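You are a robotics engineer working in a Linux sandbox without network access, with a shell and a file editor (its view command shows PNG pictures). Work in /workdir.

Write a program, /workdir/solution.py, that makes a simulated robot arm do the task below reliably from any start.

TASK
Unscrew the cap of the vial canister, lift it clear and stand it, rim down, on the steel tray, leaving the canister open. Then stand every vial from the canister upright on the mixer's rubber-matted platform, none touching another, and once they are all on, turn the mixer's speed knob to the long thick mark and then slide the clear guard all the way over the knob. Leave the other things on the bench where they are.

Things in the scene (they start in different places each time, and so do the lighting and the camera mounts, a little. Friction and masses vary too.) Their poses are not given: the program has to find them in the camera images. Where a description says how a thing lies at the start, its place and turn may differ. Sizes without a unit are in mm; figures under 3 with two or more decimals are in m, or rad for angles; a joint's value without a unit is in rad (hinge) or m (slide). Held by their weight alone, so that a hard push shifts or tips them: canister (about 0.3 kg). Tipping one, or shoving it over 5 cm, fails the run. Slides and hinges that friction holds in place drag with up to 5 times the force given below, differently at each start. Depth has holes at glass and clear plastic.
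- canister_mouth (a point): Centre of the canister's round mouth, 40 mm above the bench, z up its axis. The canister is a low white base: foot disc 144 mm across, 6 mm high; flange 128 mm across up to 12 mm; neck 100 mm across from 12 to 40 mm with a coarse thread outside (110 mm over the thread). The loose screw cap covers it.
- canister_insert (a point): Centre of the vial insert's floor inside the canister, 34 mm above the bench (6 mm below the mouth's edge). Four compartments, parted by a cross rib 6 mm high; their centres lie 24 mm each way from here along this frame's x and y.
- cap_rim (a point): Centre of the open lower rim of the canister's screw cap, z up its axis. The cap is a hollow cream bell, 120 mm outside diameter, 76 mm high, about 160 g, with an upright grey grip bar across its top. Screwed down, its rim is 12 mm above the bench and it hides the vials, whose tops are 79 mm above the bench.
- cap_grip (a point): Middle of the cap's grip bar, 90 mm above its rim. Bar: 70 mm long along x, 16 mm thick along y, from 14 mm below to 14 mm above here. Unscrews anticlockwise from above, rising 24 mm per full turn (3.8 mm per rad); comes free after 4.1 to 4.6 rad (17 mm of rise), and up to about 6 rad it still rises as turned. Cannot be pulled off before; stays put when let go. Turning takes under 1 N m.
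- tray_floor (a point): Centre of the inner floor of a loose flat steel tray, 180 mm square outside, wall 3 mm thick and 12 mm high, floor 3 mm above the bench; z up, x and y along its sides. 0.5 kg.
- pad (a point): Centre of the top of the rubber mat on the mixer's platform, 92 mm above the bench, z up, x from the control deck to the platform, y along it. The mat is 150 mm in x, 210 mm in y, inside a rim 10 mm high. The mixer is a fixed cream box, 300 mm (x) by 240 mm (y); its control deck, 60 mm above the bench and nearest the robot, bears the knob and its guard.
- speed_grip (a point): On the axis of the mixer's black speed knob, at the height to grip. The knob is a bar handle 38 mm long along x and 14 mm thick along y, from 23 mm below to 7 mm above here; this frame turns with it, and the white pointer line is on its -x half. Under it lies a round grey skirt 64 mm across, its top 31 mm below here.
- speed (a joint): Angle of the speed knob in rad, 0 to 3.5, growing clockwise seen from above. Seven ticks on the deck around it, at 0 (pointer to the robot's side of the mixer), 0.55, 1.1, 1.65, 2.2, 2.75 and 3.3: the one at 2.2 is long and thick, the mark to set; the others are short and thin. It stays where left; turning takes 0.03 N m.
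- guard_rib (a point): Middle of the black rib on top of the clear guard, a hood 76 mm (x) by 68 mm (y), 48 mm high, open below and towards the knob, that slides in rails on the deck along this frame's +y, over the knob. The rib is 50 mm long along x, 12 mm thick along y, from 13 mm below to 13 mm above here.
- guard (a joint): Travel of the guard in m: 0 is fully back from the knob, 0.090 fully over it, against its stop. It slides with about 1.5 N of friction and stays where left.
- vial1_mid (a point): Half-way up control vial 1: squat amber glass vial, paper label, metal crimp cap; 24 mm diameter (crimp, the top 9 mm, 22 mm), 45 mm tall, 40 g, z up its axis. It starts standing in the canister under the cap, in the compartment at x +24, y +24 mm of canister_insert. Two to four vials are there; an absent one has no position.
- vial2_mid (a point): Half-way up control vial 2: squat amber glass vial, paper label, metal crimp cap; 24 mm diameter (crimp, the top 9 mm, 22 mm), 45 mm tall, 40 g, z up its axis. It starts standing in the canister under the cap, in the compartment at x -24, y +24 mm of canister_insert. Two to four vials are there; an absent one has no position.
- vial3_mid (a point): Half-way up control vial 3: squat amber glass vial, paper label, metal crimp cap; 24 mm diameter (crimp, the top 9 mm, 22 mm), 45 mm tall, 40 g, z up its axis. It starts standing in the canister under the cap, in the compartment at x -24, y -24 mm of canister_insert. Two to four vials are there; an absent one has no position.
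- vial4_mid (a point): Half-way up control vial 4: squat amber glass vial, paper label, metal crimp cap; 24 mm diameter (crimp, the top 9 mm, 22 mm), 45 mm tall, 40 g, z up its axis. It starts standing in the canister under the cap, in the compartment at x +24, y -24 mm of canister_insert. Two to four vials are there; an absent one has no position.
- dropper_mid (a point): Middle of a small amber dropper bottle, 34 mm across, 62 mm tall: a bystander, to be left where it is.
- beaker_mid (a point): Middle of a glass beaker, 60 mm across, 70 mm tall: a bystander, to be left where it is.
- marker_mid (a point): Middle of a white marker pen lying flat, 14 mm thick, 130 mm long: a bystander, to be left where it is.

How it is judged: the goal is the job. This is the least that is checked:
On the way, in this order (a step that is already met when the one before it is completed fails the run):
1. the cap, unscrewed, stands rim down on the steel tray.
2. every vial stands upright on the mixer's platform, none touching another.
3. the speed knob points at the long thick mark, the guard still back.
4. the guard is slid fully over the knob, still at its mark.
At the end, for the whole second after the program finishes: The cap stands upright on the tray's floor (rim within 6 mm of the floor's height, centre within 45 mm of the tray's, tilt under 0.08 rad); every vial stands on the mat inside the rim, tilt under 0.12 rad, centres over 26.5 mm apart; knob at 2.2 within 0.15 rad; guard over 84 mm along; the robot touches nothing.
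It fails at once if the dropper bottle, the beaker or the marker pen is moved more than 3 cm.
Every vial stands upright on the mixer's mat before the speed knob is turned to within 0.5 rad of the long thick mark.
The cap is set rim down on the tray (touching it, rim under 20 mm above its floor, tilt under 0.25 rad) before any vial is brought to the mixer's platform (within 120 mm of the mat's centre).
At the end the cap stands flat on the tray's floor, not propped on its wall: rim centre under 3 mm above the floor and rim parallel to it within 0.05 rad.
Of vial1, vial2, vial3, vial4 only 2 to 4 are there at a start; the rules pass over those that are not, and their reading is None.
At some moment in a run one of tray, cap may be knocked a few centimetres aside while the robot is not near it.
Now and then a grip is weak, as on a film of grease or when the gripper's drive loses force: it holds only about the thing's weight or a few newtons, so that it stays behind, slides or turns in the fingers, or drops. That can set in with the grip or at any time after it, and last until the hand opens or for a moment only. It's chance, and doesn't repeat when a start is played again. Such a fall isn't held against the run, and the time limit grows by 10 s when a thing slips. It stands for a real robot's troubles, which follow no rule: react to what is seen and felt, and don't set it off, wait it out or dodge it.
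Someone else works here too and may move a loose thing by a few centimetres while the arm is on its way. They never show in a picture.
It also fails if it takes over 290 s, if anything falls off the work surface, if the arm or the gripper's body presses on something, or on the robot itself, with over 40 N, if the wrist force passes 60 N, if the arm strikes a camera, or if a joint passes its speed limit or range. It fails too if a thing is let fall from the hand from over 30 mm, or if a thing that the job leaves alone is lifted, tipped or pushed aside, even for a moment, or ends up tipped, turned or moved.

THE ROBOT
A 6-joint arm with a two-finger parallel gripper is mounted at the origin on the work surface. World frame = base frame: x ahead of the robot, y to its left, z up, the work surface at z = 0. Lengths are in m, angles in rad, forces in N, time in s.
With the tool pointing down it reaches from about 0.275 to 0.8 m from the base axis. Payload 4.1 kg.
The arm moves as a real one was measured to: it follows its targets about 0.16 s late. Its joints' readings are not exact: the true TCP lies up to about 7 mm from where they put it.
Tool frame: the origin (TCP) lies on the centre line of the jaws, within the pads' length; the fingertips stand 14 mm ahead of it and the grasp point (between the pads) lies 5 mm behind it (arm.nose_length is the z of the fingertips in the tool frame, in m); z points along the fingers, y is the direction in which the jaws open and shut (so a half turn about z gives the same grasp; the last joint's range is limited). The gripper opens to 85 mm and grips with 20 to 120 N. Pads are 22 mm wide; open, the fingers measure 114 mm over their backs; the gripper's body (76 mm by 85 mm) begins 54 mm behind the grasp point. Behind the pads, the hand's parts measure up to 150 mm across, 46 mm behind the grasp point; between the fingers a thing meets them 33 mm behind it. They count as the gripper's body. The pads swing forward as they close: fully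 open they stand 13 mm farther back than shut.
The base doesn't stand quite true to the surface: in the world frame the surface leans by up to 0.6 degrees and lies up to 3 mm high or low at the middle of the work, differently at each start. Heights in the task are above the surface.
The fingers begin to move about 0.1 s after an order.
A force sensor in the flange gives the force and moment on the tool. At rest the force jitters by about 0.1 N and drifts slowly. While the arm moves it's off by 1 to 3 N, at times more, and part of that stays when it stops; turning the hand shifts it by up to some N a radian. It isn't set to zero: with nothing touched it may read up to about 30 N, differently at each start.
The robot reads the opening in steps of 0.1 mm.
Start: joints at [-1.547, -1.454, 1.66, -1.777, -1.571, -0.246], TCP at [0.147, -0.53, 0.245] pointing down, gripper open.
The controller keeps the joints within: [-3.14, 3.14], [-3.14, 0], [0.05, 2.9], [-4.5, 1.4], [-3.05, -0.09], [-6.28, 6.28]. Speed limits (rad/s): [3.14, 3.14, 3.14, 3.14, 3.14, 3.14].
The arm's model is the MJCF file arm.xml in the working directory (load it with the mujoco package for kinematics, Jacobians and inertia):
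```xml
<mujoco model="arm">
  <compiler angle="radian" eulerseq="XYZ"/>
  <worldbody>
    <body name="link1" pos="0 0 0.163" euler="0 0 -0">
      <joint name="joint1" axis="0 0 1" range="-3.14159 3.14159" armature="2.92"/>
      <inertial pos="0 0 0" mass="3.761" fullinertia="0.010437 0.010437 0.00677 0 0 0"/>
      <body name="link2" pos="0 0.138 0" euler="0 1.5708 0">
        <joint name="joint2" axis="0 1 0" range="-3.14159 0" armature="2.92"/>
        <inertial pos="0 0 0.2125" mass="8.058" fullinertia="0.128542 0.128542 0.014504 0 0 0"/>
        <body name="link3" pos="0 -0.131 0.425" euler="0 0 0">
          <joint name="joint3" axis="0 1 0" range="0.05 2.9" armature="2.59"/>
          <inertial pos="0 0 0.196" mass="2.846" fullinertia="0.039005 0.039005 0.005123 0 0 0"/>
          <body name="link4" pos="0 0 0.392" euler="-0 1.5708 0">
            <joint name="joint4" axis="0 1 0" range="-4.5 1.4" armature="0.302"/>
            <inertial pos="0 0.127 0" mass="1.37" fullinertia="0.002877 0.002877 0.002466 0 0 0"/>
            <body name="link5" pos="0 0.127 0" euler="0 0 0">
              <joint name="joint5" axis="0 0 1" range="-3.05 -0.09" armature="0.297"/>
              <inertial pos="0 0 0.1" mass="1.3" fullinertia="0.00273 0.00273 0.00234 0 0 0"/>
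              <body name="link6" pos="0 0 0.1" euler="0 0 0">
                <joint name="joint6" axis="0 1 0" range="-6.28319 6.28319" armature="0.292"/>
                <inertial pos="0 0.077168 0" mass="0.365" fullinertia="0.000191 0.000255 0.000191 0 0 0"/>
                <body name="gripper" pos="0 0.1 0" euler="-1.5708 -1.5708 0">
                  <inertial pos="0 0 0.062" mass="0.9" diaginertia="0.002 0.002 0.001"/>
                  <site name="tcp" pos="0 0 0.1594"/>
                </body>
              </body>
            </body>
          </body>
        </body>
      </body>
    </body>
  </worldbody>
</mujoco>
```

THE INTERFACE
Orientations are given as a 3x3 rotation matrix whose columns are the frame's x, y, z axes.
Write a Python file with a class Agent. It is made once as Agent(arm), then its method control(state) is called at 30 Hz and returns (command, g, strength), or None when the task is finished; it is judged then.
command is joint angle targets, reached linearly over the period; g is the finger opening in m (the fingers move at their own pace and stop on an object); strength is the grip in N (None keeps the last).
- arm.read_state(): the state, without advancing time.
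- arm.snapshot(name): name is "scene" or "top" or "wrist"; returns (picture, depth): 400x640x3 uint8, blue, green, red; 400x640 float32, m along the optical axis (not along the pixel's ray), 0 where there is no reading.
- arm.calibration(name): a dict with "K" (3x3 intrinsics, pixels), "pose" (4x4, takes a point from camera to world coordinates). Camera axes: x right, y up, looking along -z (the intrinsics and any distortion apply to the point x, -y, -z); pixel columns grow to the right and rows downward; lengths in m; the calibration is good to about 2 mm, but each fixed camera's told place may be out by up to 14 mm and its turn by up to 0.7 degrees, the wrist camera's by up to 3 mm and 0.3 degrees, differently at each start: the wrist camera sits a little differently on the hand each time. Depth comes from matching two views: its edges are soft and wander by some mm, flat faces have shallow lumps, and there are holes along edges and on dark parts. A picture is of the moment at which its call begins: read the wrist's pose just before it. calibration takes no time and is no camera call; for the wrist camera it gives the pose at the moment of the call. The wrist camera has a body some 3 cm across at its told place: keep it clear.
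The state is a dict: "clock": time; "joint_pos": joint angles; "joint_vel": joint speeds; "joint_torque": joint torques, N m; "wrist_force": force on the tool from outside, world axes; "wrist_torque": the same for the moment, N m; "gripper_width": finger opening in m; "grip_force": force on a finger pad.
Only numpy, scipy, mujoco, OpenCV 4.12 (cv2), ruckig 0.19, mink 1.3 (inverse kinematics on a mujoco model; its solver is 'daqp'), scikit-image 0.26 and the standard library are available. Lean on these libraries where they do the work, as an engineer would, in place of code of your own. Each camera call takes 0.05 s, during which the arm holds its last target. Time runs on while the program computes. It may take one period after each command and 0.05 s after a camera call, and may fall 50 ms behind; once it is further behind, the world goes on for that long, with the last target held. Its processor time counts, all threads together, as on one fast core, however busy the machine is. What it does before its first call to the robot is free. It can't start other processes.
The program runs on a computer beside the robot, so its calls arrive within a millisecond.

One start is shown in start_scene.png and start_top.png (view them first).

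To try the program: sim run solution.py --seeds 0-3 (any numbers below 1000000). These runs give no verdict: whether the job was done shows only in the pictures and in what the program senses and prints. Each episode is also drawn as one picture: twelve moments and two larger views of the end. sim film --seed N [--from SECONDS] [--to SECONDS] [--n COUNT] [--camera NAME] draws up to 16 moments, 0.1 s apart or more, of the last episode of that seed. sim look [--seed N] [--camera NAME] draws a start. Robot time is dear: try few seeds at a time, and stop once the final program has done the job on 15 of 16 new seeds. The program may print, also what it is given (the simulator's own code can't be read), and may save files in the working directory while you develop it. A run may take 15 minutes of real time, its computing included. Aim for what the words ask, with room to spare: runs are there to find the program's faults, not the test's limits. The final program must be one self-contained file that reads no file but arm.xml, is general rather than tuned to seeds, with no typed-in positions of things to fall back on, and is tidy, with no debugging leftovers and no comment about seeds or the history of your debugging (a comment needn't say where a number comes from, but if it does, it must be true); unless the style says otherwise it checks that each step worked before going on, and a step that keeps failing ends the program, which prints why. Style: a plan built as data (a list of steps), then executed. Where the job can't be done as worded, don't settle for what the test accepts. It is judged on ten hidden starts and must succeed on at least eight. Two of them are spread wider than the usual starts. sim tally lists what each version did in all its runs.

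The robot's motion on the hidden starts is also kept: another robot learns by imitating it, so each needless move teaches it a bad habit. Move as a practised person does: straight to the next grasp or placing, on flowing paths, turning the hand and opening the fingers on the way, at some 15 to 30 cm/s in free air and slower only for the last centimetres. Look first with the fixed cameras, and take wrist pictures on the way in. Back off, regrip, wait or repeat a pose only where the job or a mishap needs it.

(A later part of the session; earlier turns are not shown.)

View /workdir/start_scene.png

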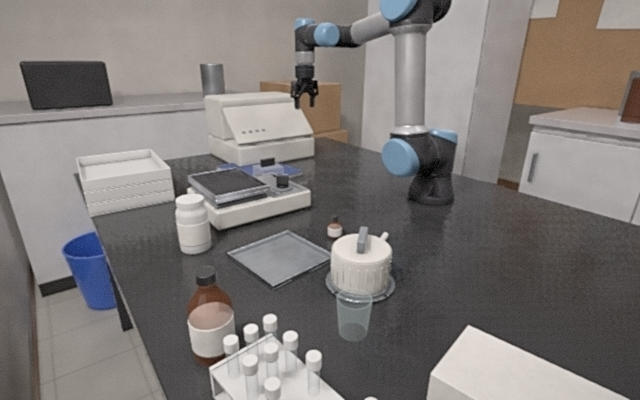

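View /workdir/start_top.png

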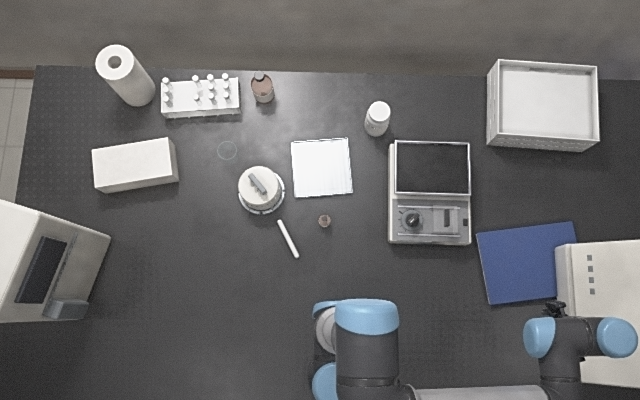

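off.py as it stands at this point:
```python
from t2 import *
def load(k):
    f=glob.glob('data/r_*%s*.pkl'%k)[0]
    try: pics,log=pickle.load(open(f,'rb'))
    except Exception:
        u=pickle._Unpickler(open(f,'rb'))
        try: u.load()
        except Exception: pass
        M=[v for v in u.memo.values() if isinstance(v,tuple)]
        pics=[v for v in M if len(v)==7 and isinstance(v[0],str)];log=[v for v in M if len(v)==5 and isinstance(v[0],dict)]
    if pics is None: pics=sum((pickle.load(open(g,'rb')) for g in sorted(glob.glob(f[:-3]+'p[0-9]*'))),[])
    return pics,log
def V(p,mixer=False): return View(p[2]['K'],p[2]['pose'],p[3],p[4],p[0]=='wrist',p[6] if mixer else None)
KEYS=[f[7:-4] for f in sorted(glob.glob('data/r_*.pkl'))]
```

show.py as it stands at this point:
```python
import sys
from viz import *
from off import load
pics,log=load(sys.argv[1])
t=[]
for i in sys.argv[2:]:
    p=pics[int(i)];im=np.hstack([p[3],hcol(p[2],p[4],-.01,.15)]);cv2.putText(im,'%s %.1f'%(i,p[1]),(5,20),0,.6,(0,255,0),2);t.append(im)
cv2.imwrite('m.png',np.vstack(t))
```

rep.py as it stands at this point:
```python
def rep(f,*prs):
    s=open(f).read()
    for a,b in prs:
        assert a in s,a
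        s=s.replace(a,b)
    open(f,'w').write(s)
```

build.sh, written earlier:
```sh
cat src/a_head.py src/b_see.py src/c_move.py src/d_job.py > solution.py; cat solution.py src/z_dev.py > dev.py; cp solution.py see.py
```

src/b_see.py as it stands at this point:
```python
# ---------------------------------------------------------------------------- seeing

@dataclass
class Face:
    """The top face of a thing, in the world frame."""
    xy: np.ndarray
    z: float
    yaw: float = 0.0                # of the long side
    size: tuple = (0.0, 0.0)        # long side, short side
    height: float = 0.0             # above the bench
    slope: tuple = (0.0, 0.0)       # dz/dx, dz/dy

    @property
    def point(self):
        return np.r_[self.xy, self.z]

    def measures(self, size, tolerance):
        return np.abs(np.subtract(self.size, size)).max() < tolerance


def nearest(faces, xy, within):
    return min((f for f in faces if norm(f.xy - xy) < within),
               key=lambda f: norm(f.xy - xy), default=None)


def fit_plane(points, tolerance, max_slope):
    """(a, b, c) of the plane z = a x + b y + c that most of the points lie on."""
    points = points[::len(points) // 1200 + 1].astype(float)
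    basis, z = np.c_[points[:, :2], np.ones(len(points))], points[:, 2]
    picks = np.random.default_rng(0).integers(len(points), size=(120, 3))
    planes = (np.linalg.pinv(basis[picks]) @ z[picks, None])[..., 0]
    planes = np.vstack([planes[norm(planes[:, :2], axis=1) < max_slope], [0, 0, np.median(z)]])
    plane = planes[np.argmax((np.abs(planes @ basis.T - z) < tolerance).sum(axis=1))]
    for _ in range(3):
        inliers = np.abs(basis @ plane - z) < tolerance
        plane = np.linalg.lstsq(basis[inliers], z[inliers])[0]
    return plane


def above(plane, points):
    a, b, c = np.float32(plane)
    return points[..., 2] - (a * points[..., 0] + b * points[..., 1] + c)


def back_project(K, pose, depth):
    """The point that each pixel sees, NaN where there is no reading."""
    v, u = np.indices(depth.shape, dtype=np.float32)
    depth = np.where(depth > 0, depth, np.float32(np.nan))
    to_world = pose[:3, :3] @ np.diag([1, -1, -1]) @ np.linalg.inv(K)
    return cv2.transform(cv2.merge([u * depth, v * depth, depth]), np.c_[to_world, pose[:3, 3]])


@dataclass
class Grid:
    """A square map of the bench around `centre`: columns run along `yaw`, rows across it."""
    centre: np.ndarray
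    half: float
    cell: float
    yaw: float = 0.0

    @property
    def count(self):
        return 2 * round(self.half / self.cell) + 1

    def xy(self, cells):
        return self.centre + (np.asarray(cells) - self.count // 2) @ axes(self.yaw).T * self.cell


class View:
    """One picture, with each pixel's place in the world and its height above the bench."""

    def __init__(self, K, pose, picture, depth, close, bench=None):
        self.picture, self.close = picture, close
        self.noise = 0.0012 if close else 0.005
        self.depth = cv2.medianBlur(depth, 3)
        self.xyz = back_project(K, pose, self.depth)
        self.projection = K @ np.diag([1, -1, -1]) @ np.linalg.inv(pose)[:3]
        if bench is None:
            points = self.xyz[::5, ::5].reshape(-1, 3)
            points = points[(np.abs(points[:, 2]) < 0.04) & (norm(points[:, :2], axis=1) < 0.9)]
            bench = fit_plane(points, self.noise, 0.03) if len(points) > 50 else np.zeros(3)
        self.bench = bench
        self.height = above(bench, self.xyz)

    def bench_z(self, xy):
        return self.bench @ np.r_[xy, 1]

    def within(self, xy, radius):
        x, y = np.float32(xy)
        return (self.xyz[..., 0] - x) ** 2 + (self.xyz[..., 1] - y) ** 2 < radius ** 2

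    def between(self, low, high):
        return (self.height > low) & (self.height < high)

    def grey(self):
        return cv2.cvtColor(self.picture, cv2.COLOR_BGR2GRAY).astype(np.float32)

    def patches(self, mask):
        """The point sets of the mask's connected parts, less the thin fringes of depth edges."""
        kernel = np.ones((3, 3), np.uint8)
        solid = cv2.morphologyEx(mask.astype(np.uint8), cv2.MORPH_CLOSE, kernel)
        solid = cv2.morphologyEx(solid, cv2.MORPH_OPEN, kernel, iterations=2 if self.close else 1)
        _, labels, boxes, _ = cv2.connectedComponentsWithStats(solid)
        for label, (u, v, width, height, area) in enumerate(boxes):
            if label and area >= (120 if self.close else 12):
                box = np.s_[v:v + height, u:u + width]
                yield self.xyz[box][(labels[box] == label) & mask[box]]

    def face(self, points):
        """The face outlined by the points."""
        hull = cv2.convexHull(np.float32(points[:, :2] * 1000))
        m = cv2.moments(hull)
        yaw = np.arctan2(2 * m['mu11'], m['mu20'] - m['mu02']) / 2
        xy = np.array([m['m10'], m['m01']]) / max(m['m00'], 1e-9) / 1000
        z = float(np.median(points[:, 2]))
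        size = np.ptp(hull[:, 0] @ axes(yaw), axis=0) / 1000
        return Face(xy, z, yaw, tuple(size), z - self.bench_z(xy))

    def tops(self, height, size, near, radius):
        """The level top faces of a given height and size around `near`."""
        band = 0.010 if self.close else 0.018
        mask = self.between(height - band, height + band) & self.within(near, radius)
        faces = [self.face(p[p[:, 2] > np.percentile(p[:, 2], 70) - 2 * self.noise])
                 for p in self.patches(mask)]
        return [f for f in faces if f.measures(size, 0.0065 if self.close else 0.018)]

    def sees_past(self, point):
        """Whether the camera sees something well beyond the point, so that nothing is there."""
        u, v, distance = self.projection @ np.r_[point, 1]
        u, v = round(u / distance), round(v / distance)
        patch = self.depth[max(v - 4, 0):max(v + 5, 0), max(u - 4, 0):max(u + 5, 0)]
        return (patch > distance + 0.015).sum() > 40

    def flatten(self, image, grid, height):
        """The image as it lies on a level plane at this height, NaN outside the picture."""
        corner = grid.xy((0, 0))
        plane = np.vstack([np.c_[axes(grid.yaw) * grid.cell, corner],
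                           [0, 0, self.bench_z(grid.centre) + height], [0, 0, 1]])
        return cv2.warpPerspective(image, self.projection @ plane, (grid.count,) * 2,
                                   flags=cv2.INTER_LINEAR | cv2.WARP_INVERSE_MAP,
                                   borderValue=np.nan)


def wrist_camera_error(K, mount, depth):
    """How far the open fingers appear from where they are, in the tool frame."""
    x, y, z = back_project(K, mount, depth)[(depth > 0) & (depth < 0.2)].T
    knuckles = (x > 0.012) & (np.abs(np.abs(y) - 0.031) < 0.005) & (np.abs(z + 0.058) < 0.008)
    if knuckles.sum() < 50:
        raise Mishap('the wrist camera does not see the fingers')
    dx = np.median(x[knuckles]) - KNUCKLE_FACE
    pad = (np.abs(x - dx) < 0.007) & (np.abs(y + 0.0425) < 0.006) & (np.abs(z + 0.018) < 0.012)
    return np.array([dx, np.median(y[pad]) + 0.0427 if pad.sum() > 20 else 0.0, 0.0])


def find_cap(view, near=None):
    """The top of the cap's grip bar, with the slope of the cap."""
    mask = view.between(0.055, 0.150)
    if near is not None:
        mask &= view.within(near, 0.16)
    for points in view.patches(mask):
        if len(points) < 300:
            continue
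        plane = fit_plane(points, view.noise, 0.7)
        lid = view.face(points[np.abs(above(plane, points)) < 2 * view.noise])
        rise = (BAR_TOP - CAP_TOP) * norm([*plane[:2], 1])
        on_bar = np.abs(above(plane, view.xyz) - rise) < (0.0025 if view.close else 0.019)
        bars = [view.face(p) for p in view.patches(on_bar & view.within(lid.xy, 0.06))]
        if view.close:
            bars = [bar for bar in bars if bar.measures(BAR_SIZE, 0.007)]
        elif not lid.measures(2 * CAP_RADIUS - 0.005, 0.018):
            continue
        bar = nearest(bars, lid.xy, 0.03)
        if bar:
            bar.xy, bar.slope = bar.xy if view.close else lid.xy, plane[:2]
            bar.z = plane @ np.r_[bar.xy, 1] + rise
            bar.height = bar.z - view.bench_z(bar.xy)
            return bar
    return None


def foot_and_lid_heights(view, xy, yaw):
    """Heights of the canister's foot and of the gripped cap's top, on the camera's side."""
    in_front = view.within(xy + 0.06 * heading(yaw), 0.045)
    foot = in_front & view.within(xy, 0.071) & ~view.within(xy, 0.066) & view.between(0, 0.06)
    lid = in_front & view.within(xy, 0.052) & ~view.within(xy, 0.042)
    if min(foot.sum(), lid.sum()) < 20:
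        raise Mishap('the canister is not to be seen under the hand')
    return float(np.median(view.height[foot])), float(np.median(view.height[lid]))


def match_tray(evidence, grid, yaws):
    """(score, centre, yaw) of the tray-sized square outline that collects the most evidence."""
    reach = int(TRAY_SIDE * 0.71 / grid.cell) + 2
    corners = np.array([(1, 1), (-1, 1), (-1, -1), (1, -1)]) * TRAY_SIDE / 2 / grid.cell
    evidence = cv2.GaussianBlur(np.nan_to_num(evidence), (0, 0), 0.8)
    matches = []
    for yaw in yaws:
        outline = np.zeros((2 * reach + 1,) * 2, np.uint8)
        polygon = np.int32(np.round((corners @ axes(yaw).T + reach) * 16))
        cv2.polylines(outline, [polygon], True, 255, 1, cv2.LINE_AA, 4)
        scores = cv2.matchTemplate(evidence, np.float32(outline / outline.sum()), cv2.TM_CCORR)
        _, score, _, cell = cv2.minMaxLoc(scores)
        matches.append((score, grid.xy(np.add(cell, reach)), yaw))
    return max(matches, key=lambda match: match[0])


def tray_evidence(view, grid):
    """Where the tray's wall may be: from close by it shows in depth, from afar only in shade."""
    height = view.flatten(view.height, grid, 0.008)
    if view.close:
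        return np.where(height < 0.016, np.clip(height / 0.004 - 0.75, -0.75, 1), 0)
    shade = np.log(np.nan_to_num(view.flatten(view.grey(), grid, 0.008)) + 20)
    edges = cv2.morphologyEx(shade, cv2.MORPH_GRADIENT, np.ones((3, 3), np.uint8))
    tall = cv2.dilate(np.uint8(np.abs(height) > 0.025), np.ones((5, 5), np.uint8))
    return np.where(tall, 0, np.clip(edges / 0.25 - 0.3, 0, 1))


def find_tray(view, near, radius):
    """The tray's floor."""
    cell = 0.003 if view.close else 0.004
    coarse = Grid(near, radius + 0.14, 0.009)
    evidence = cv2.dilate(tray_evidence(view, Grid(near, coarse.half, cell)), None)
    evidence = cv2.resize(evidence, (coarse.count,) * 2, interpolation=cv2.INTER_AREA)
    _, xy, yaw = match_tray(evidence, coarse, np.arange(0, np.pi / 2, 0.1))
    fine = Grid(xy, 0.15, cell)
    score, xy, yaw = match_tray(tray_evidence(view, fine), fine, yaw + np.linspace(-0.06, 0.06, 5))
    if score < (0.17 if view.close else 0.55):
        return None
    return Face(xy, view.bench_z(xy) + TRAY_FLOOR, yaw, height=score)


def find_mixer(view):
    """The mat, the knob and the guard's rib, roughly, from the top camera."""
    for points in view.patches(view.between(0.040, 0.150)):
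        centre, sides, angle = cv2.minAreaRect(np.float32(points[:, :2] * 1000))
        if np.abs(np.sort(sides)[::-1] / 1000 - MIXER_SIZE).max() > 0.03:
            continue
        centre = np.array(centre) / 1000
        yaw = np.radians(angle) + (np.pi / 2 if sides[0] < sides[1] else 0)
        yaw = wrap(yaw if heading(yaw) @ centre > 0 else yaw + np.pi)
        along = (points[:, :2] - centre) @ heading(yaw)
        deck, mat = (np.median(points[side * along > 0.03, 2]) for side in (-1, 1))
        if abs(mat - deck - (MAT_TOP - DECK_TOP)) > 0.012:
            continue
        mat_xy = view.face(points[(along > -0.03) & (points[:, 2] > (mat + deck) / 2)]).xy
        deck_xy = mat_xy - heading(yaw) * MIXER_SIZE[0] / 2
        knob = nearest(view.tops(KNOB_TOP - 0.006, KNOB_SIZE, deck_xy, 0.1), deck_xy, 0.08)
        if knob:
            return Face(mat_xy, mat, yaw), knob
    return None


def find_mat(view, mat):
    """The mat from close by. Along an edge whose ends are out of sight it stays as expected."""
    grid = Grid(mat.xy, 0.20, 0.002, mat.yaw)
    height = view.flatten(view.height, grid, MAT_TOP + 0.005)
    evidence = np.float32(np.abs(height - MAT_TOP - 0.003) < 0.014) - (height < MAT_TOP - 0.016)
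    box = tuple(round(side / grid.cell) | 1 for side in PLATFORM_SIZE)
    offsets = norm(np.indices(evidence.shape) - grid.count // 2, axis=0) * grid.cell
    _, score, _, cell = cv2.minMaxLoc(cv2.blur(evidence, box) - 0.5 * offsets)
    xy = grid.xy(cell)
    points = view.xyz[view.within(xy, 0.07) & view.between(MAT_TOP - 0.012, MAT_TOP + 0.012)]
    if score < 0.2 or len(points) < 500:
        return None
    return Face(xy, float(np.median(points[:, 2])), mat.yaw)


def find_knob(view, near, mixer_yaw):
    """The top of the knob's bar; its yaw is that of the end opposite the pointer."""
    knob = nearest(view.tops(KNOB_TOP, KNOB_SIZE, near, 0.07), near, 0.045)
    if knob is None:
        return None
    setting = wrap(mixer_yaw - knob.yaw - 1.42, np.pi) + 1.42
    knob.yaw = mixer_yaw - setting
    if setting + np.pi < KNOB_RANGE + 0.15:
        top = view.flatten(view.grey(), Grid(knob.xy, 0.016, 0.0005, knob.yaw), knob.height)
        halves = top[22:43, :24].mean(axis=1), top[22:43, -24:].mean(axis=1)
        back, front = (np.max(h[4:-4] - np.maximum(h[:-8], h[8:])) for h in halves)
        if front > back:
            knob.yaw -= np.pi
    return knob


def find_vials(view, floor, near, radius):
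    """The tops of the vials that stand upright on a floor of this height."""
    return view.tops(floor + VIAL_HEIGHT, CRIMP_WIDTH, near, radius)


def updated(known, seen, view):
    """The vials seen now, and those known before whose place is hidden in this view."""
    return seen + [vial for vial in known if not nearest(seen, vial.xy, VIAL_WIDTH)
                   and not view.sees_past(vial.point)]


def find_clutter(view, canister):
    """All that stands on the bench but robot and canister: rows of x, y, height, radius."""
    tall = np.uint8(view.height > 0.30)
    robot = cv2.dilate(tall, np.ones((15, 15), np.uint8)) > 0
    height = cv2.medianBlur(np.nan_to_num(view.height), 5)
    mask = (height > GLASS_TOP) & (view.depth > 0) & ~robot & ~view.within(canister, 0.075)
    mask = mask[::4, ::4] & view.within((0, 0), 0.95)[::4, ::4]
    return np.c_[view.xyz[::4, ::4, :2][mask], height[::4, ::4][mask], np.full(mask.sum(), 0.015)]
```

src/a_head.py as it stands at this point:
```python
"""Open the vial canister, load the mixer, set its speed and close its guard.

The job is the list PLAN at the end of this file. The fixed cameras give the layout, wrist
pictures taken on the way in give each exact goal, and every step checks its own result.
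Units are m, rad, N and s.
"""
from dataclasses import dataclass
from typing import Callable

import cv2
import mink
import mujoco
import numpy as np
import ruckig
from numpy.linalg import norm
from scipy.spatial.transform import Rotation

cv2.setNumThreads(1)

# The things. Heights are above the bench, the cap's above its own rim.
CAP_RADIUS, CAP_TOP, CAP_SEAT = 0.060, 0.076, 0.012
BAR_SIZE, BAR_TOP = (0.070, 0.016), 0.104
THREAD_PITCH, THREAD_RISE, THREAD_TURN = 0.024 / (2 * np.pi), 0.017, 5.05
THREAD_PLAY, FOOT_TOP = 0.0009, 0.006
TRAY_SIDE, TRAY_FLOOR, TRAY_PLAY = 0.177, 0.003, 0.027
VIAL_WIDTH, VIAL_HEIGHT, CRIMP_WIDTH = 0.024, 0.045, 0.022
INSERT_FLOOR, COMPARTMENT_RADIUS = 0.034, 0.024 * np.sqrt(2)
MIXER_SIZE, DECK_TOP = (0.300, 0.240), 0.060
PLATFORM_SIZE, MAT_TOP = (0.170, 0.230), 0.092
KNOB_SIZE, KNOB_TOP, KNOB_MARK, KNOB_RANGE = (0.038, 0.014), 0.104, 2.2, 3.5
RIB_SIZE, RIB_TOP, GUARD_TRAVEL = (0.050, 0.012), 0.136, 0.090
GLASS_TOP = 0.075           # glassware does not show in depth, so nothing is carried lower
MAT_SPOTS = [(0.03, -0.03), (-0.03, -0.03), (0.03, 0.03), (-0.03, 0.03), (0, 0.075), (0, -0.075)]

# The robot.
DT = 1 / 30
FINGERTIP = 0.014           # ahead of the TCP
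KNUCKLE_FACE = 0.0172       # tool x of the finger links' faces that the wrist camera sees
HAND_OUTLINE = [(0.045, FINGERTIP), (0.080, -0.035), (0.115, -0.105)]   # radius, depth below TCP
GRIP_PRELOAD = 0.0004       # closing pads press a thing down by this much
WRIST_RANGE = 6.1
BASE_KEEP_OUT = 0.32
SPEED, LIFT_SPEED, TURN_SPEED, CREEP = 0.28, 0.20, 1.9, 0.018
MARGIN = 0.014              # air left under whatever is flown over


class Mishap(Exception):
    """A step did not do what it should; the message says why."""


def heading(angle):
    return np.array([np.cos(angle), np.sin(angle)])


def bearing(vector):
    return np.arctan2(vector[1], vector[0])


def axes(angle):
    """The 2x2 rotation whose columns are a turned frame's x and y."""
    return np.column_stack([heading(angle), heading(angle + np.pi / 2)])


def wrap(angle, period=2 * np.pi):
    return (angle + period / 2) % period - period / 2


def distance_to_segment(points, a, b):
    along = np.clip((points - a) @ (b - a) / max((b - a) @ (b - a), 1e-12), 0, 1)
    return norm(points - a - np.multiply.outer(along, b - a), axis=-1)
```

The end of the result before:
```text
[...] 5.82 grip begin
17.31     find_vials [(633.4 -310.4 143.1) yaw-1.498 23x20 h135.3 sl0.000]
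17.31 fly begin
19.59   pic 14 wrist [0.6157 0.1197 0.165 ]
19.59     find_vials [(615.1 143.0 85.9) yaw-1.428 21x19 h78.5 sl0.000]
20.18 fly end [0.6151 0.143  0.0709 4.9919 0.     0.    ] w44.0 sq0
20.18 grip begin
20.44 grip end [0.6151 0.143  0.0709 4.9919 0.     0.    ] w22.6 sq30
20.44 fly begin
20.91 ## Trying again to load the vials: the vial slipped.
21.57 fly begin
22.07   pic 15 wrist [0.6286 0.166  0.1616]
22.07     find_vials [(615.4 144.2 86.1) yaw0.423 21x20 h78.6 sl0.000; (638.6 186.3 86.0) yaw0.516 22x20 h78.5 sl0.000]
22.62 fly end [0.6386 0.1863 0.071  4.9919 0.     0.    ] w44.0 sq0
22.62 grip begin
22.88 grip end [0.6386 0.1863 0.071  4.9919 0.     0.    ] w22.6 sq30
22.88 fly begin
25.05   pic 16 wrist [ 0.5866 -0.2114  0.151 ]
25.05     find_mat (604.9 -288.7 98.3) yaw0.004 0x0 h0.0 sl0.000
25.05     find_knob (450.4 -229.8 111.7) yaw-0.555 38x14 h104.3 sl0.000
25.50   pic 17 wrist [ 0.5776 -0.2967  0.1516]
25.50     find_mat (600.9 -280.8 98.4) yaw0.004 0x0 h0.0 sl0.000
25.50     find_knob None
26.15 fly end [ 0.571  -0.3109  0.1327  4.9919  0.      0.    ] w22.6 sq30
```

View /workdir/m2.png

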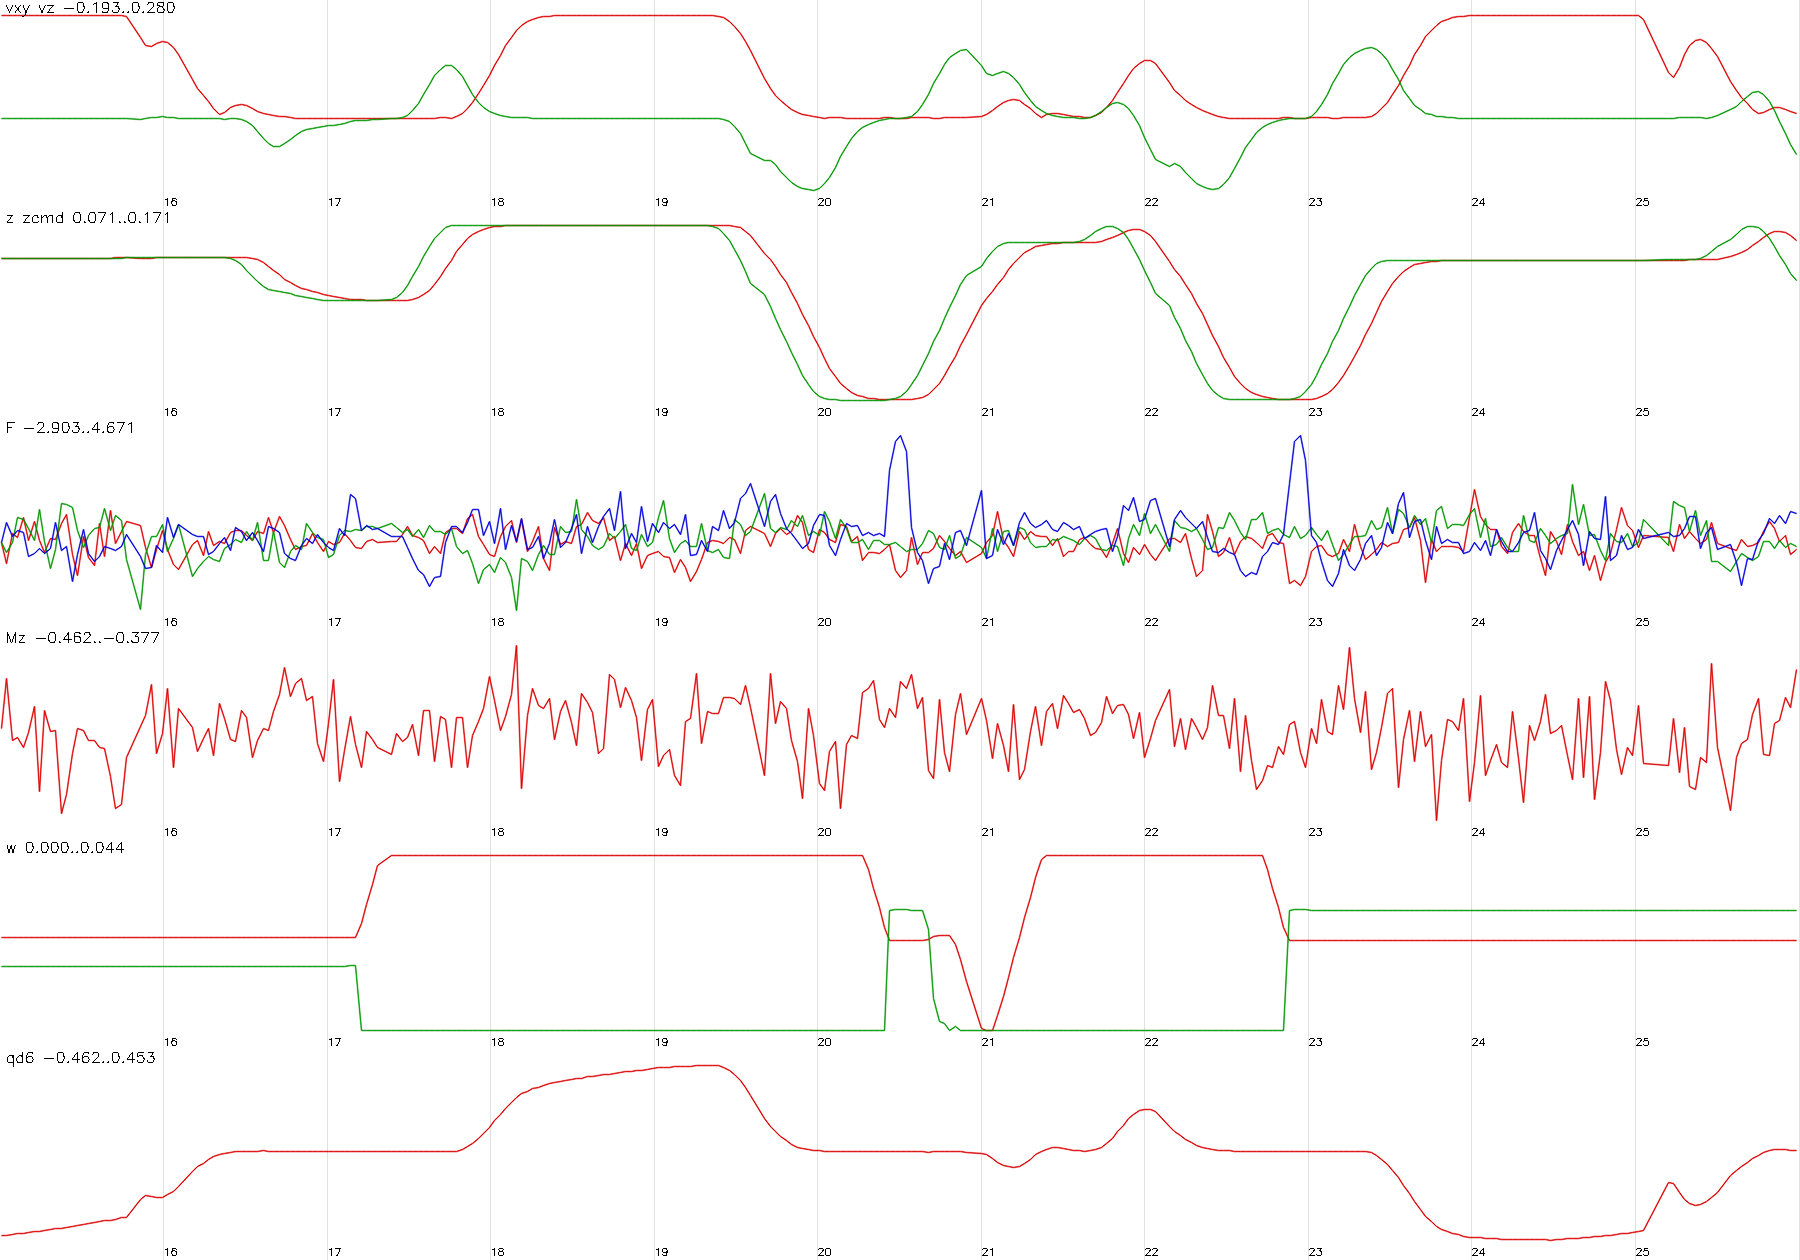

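```bash
cd /workdir; cat > t3.py <<'E'
from off import *
for k in KEYS:
    pics,log=load(k);W=[p for p in pics if p[0]=='wrist'];p=W[0]
    M=np.linalg.inv(p[5])@p[2]['pose'];e=wrist_camera_error(p[2]['K'],M,p[4])
    x,y,z=(back_project(p[2]['K'],M,p[4])[(p[4]>0)&(p[4]<.2)]-e).T
    f=[np.median(x[(abs(y*s-.0462)<.0015)&(abs(z+.018)<.012)&(x>.005)])*1e3 for s in (1,-1)]
    # tilt regression
    A=[];b=[];KA=[];Kb=[]
    txt=open('data/r_%s.txt'%k).read()
    i0=[i for i,l in enumerate(log) if l[4]=='grip']
    c=None
    for p in W[1:]:
        T=p[2]['pose'].copy();T[:3,3]-=p[5][:3,:3]@e;v=View(p[2]['K'],T,p[3],p[4],True);R=p[5][:2,:2]
        if c is None: c=p[5][:2,3];s0=v.bench[:2]
        if norm(p[5][:2,3]-c)<.15: A.append(np.c_[np.eye(2),R]);b.append(v.bench[:2])
        if p[5][1,3]<-.1:
            v=View(p[2]['K'],T,p[3],p[4],True,p[6]);kn=v.tops(KNOB_TOP,KNOB_SIZE,p[5][:2,3],.1)
            if len(kn)==1 and norm(kn[0].xy-p[5][:2,3])<.04: KA.append(np.c_[np.eye(2),R]);Kb.append(kn[0].xy)
    s=np.linalg.lstsq(np.vstack(A),np.hstack(b))[0]*1e3
    kb=np.linalg.lstsq(np.vstack(KA),np.hstack(Kb))[0][2:]*1e3 if len(KA)>1 else None
    print(k,'FAIL' if 'come free' in txt else '    ','padface',np.round(f,1),'tilt',s[:2].round(1),'%.1f'%norm(s[:2]),'camerr',s[2:].round(1),'knob bias',kb)
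E
python t3.py; python show.py 22281 3 4
```

View /workdir/m.png

```text
217844396_3642      padface [11.4 11.3] tilt [-6.8 -2.1] 7.1 camerr [-1.2 -0.9] knob bias [ 1.2553 -0.2419]
218468382_5745      padface [11.2 11. ] tilt [-5.6 -4.3] 7.0 camerr [-1.4 -0.9] knob bias [1.0167 0.2983]
218478198_5746      padface [11.3 11.5] tilt [1.2 6.6] 6.7 camerr [0.4 0.9] knob bias None
218483877_5742      padface [11.5 11.6] tilt [2.2 4.6] 5.0 camerr [0.3 2.8] knob bias [0.6215 0.8107]
218586322_14993      padface [11.1 11.4] tilt [12.2  1.5] 12.3 camerr [-1.2 -1.8] knob bias None
218952656_16175      padface [11.  11.4] tilt [12.2  1.5] 12.3 camerr [-1.1 -1.9] knob bias None
219039861_17286 FAIL padface [11.1 11.5] tilt [12.2  1.3] 12.2 camerr [-1.3 -1.7] knob bias None
219042176_17294      padface [11.  11.5] tilt [-2.5 -2.8] 3.7 camerr [-0.7  3. ] knob bias [0.9721 0.5955]
219042875_17292      padface [11.6 11.2] tilt [-5.7 -0.6] 5.8 camerr [-1.8 -1.2] knob bias None
219043632_17291      padface [11.2 11.1] tilt [6.4 6.1] 8.9 camerr [-2.7  1.2] knob bias None
219149167_22281 FAIL padface [11.4 11.3] tilt [-5.2 -5.8] 7.8 camerr [3.3 1.7] knob bias [1.027  0.4544]
219175270_24983      padface [11.1 11.2] tilt [-6.1  1.2] 6.2 camerr [ 0.3 -2. ] knob bias None
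219178767_25050      padface [11.1 11.1] tilt [ 4.6 -6.2] 7.7 camerr [-0.3  5.2] knob bias [0.8582 0.4611]
219186719_25446 FAIL padface [11.3 11.2] tilt [ 8.7 -6.4] 10.8 camerr [-0.6 -1.6] knob bias [0.0199 0.1726]
```

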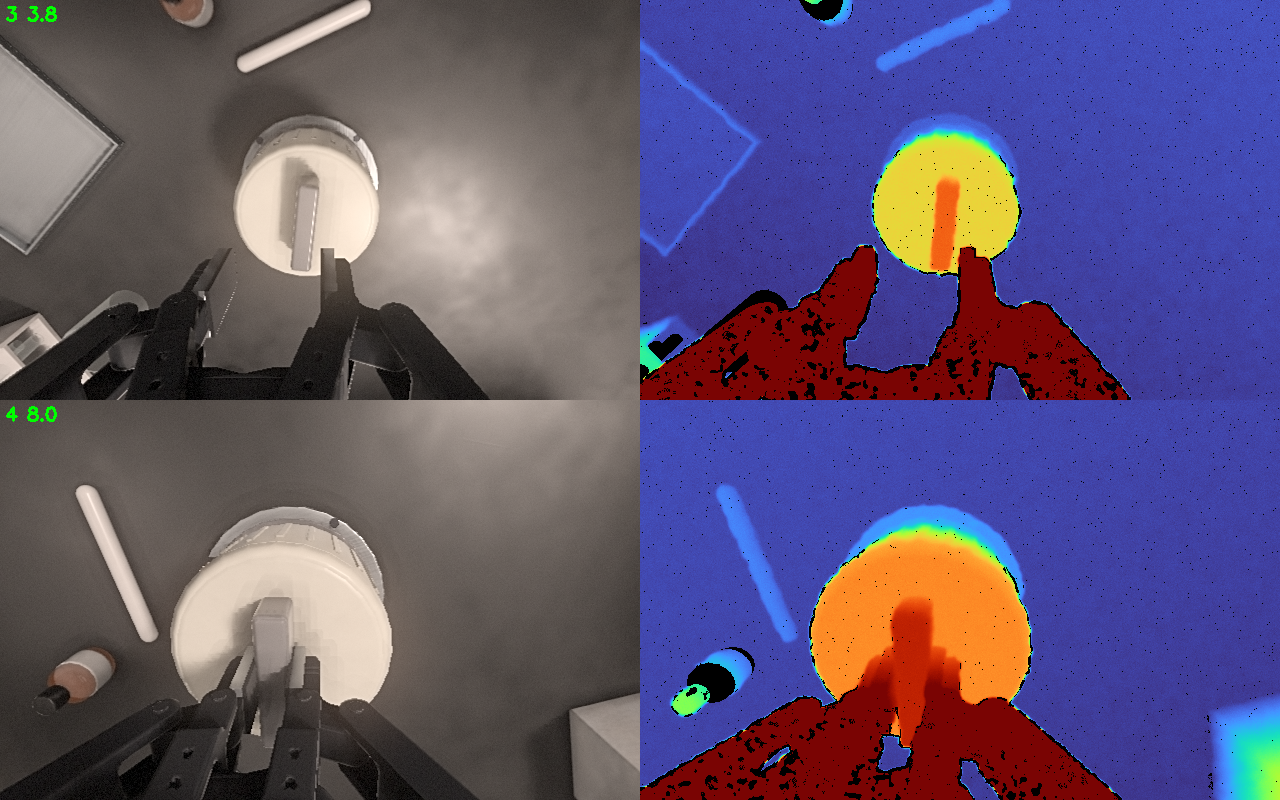

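```bash
cd /workdir; python - <<'E'
from rep import rep
s=open('src/b_see.py').read()
a=s.index('def find_cap');b=s.index('def foot_and')
s=s[:a]+'''def find_cap(view, near):
    """The top of the cap's grip bar, with the slope of the cap, from close by."""
    for points in view.patches(view.between(0.055, 0.150) & view.within(near, 0.16)):
        if len(points) < 3000:
            continue
        plane = fit_plane(points, view.noise, 0.7)
        lid = view.face(points[np.abs(above(plane, points)) < 2 * view.noise])
        rise = (BAR_TOP - CAP_TOP) * norm([*plane[:2], 1])
        on_bar = (np.abs(above(plane, view.xyz) - rise) < 0.0025) & view.within(lid.xy, 0.06)
        bars = [bar for bar in map(view.face, view.patches(on_bar)) if bar.measures(BAR_SIZE, 0.007)]
        if bar := nearest(bars, lid.xy, 0.03):
            level = norm(plane[:2] - view.bench[:2]) < 0.025
            bar.slope = view.bench[:2] if level else plane[:2]
            bar.z = plane @ np.r_[bar.xy, 1] + rise
            bar.height = bar.z - view.bench_z(bar.xy)
            return bar
    return None


def find_far_cap(view):
    """The top of the cap's grip bar, roughly, from a fixed camera."""
    for points in view.patches(view.between(0.055, 0.150) & view.within((0, 0), REACH + 0.06)):
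        heights = above(view.bench, points)
        lid_height = np.percentile(heights, 60)
        lid = view.face(points[np.abs(heights - lid_height) < 0.012])
        on_bar = (heights > lid_height + 0.009) & (norm(points[:, :2] - lid.xy, axis=1) < 0.042)
        if lid.measures(2 * CAP_RADIUS, 0.02) and lid_height < 0.115 and on_bar.sum() > 20:
            height = lid_height + BAR_TOP - CAP_TOP
            return Face(lid.xy, height, view.face(points[on_bar]).yaw, height=height)
    return None


'''+s[b:]
open('src/b_see.py','w').write(s)
rep('src/b_see.py',("np.array([dx, np.median(y[pad]) + 0.0427 if pad.sum() > 20 else 0.0, 0.0])","np.array([dx + EDGE_BIAS, np.median(y[pad]) + PAD_FACE if pad.sum() > 20 else 0.0, 0.0])"),("np.abs(y + 0.0425)","np.abs(y + PAD_FACE)"))
rep('src/a_head.py',("KNUCKLE_FACE = 0.0172 ","KNUCKLE_FACE = 0.0169 "),("HAND_OUTLINE =","PAD_FACE = 0.043            # tool y of the open pads' faces\nEDGE_BIAS = 0.0005          # soft depth edges draw a top face this far towards the wrist camera\nHAND_OUTLINE ="),("BASE_KEEP_OUT = 0.32","BASE_KEEP_OUT, REACH = 0.32, 0.82"))
E
sh build.sh; cat > t4.py <<'E'
from off import *
ims=[]
for k in KEYS:
    pics,log=load(k)
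    if len(pics)<15: continue
    print(k)
    F=[p for p in pics if p[0]!='wrist']
    for p in F[:2]+[p for p in F[2:] if p[5][1,3]<-.15]:
        v=V(p);c=find_far_cap(v);t=find_tray(v,np.zeros(2),.82)
        print('   %5s %4.1f'%(p[0],p[1]),c and (c.xy*1e3).round(),c and '%.2f h%.1f'%(c.yaw,c.height*1e3),t and '%.2f'%t.height,c and t and p[1]>5 and ((c.xy-t.xy)@axes(t.yaw)*1e3).round())
    mat,kn=find_mixer(V(pics[0]));M=[];Y=[]
    for p in pics:
        if p[0]=='wrist' and norm(p[5][:2,3]-mat.xy)<.25:
            v=V(p,1);m=find_mat(v,mat)
            if m and norm(p[5][:2,3]-kn.xy)>.11: M.append(((m.xy-mat.xy)*1e3).round().astype(int).tolist())
            a=find_knob(v,kn.xy,mat.yaw);r=v.tops(RIB_TOP,RIB_SIZE,kn.xy,.17)
            if a and r: Y.append(bearing(a.xy-r[0].xy)-np.pi/2-mat.yaw);last=(v,a,norm(a.xy-r[0].xy))
    print('   mat',M,'\n   yawerr',np.round(Y,3),'gap %.1f'%(last[2]*1e3))
    v,a,_=last;g=Grid(a.xy,.055,.0003,mat.yaw)
    I=cv2.cvtColor(np.uint8(np.nan_to_num(v.flatten(v.grey(),g,.061))),8);J=cv2.cvtColor(np.uint8(np.nan_to_num(v.flatten(v.grey(),g,a.height))),8);n=g.count//2
    m=np.hypot(*(np.indices(I.shape[:2])-n))<70;I[m]=J[m]
    d=heading(np.pi-2.2);cv2.line(I,tuple((n+d*75).astype(int).tolist()),tuple((n+d*105).astype(int).tolist()),(0,0,255),1);ims.append(I[::-1])
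cv2.imwrite('m.png',np.vstack([np.hstack(ims[i:i+4]) for i in (0,4,8)]))
pics,log=load(3642);p=pics[11];v=V(p,1);q=v.xyz[v.within(p[5][:2,3]+p[5][:2,:2]@[.0115,-.003],.003)&(v.xyz[...,2]>.105)]
print(np.histogram((q[:,2]-(p[5][2,3]-.030))*1e3,np.arange(-2,50,2)))
E
python t4.py
```

View /workdir/m.png

```text
217844396_3642
     top  0.0 [352. 385.] -0.06 h115.5 0.93 False
   scene  0.0 [373. 362.] 0.01 h114.3 0.84 False
     top 35.6 [693.  59.] -1.48 h106.3 0.81 [1. 0.]
   scene 35.6 None None 0.65 None
     top 44.4 [676.  86.] -1.34 h107.9 0.78 [22. 21.]
   mat [[6, -30], [8, -25], [8, -23], [8, -23], [10, -23], [7, -34], [6, -30], [6, -28], [4, -30], [8, -19]] 
   yawerr [-0.025 -0.027 -0.021] gap 89.0
218468382_5745
     top  0.0 [608.  -2.] 0.37 h116.8 0.94 False
   scene  0.0 None None 0.82 None
     top 27.1 [451. 376.] -0.63 h107.1 0.84 [-1. -6.]
   scene 27.1 [454. 378.] -1.00 h107.6 0.56 [-159.  416.]
     top 35.6 [448. 377.] -0.70 h107.2 0.84 [-1. -6.]
     top 35.6 [448. 376.] -0.84 h107.8 0.86 [-1. -6.]
   scene 35.6 None None 0.56 None
   mat [[7, -7], [6, -5], [6, -1], [7, -7], [8, -5], [5, -7], [3, -6], [5, -7]] 
   yawerr [0.039 0.033] gap 84.5
218478198_5746
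     top  0.0 [456. 298.] -1.16 h117.7 0.85 False
   scene  0.0 None None 0.81 None
     top 39.4 [540.  83.] 0.54 h111.6 0.78 [ 4. -2.]
   scene 39.4 None None 0.64 None
     top 48.0 [537.  84.] 0.56 h110.3 0.76 [1. 3.]
     top 48.0 [539.  84.] 0.52 h109.9 0.75 [3. 2.]
   scene 48.0 [547.  79.] 0.70 h106.2 0.63 [ 1. -3.]
   mat [[-2, -2], [-2, -4], [-5, -6], [-5, -6], [-3, -6], [-3, -6], [-7, -5], [-7, -5]] 
   yawerr [-0.002  0.006  0.008] gap 81.8
218483877_5742
     top  0.0 [495.  84.] 0.44 h115.7 0.95 False
   scene  0.0 [474.  82.] 0.56 h116.6 0.91 False
     top 34.0 [505. 338.] -0.81 h109.3 0.87 [-2. -4.]
   scene 34.0 None None 0.66 None
     top 42.8 [507. 340.] -0.76 h109.0 0.88 [ 0. -4.]
     top 42.8 [504. 340.] -0.81 h109.9 0.93 [-2. -2.]
   scene 42.8 None None 0.65 None
   mat [[-18, -7], [-22, -7], [-19, -11], [-19, -9], [-19, -11], [-21, -11], [-19, -13]] 
   yawerr [0.005] gap 84.9
219039861_17286
     top  0.0 [448. 433.] 0.91 h116.3 0.97 False
   scene  0.0 None None 0.85 None
     top 42.8 [439.  63.] -0.40 h106.6 0.60 [27. 27.]
   scene 42.8 None None None None
     top 52.0 [442.  60.] -0.37 h106.6 0.76 [24. 24.]
   mat [[-4, 4], [-1, 12], [-1, 12], [1, 10], [1, 12], [-4, 2], [-2, 4], [-2, 4], [-1, 8]] 
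   yawerr [-0.002 -0.01   0.012 -0.001] gap 86.3
219042176_17294
     top  0.0 [527. 203.] -0.92 h118.3 0.87 False
   scene  0.0 [539. 214.] -1.13 h115.8 0.92 False
     top  1.9 [526. 205.] -1.03 h118.0 0.87 False
   scene  1.9 [542. 215.] -1.22 h116.8 0.92 False
     top 32.4 [355. 364.] 0.77 h106.6 0.75 [22. -1.]
   scene 32.4 [355. 372.] 0.66 h105.9 0.67 [20.  5.]
     top 41.2 [353. 364.] 0.74 h107.7 0.77 [22.  1.]
   mat [[0, 2], [-2, 2], [0, 0], [0, 0], [-2, -2], [0, -2], [-2, 0]] 
   yawerr [0.027 0.029 0.028] gap 85.0
219042875_17292
     top  0.0 [598. 177.] -0.74 h116.9 0.92 False
   scene  0.0 None None 0.97 None
     top 33.4 [441. 377.] 1.15 h107.3 0.90 [-6. -2.]
   scene 33.4 [451. 384.] 1.31 h107.3 0.57 [-9.  0.]
     top 42.6 [440. 376.] 1.20 h108.3 0.89 [-7. -1.]
     top 42.6 [440. 377.] 1.14 h107.6 0.89 [-6. -1.]
   scene 42.6 None None 0.59 None
   mat [[-2, 0], [-4, 8], [-4, 8], [-2, -2], [-6, 6], [-6, 6], [-2, -2], [-2, 0], [-2, 0], [-6, -2]] 
   yawerr [ 0.023 -0.01  -0.008] gap 79.8
219043632_17291
     top  0.0 [546. 285.] 1.20 h116.3 0.92 False
   scene  0.0 [541. 293.] 1.17 h114.4 0.69 False
     top 25.7 [702. 138.] 0.05 h107.8 0.77 [7. 1.]
   scene 25.7 None None None None
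     top 34.4 [675. 123.] 0.11 h108.2 0.79 [ 9. -4.]
     top 34.4 [674. 122.] 0.13 h107.1 0.78 [ 8. -4.]
   scene 34.4 None None 0.67 None
   mat [[-15, -10], [-7, -5], [-9, -5], [-11, -9], [-12, -3], [-10, -3], [-11, -5]] 
   yawerr [-0.035 -0.041] gap 86.1
219149167_22281
     top  0.0 [434. 254.] 1.23 h116.1 0.95 False
   scene  0.0 [411. 258.] 1.16 h113.4 0.70 False
     top 39.8 None None 0.88 None
   scene 39.8 [685. 107.] 0.97 h106.2 0.66 [ 218. -223.]
     top 48.8 [670. 125.] 0.93 h107.4 0.90 [-19.  24.]
     top 48.8 None None 0.92 None
   scene 48.8 [656. 125.] 0.98 h105.9 0.66 [ -21. -289.]
   mat [[-13, -11], [-13, -5], [-12, -3], [-11, -5], [-11, -5], [-13, -13], [-15, -9], [-15, -7], [-13, -9]] 
   yawerr [0.007 0.006 0.008 0.006] gap 88.5
219175270_24983
     top  0.0 [625.  20.] 0.62 h115.5 0.92 False
   scene  0.0 None None 0.90 None
     top 21.7 [412. 302.] -0.58 h111.4 0.89 [-4.  1.]
   scene 21.7 [410. 305.] -0.44 h107.7 0.65 [-5. -2.]
     top 30.5 [414. 302.] -0.56 h109.7 0.89 [-4. -1.]
     top 30.5 [413. 302.] -0.55 h111.2 0.90 [-4. -0.]
   scene 30.5 None None 0.67 None
   mat [[3, -12], [3, -8], [3, -8], [-3, -10], [3, -14], [3, -10], [3, -8], [1, -10]] 
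   yawerr [0.012 0.007 0.013] gap 88.6
219178767_25050
     top  0.0 [442. 129.] 0.74 h118.6 0.92 False
   scene  0.0 None None 0.85 None
     top 35.5 [489. 359.] -0.62 h107.8 0.83 [24. -7.]
   scene 35.5 [508. 353.] -0.55 h107.3 None None
     top 44.2 [491. 360.] -0.53 h108.4 0.80 [27. -7.]
   mat [[14, -2], [12, -2], [14, -4], [14, -2], [14, -6], [14, -6], [14, -6], [14, -6], [12, -4]] 
   yawerr [-0.031 -0.034 -0.038] gap 83.4
219186719_25446
     top  0.0 [391. 429.] -1.55 h117.9 0.91 False
   scene  0.0 [389. 428.] 1.56 h114.9 0.84 False
     top 47.6 [498. 132.] -1.48 h109.2 0.87 [-4. 11.]
   scene 47.6 None None 0.63 None
     top 55.4 [495. 134.] -1.53 h110.2 0.88 [-2. 13.]
     top 55.4 [496. 134.] 1.55 h109.7 0.88 [-3. 13.]
   scene 55.4 [497. 133.] -1.39 h106.8 0.61 [6. 8.]
   mat [[-5, -8], [-7, -9], [-9, -9], [-3, -12], [-3, -10], [-5, -14], [-7, -7], [-9, -7], [-2, 0]] 
   yawerr [-0.031 -0.045 -0.025 -0.017 -0.032 -0.023 -0.081] gap 88.7
(array([ 0,  0,  0,  0,  0, 29, 28, 21, 19, 24, 22, 23, 31,  1,  0,  0,  0,  0,  0, 24, 47, 36, 57, 25,  0]), array([-2,  0,  2,  4,  6,  8, 10, 12, 14, 16, 18, 20, 22, 24, 26, 28, 30, 32, 34, 36, 38, 40, 42, 44, 46, 48]))
```

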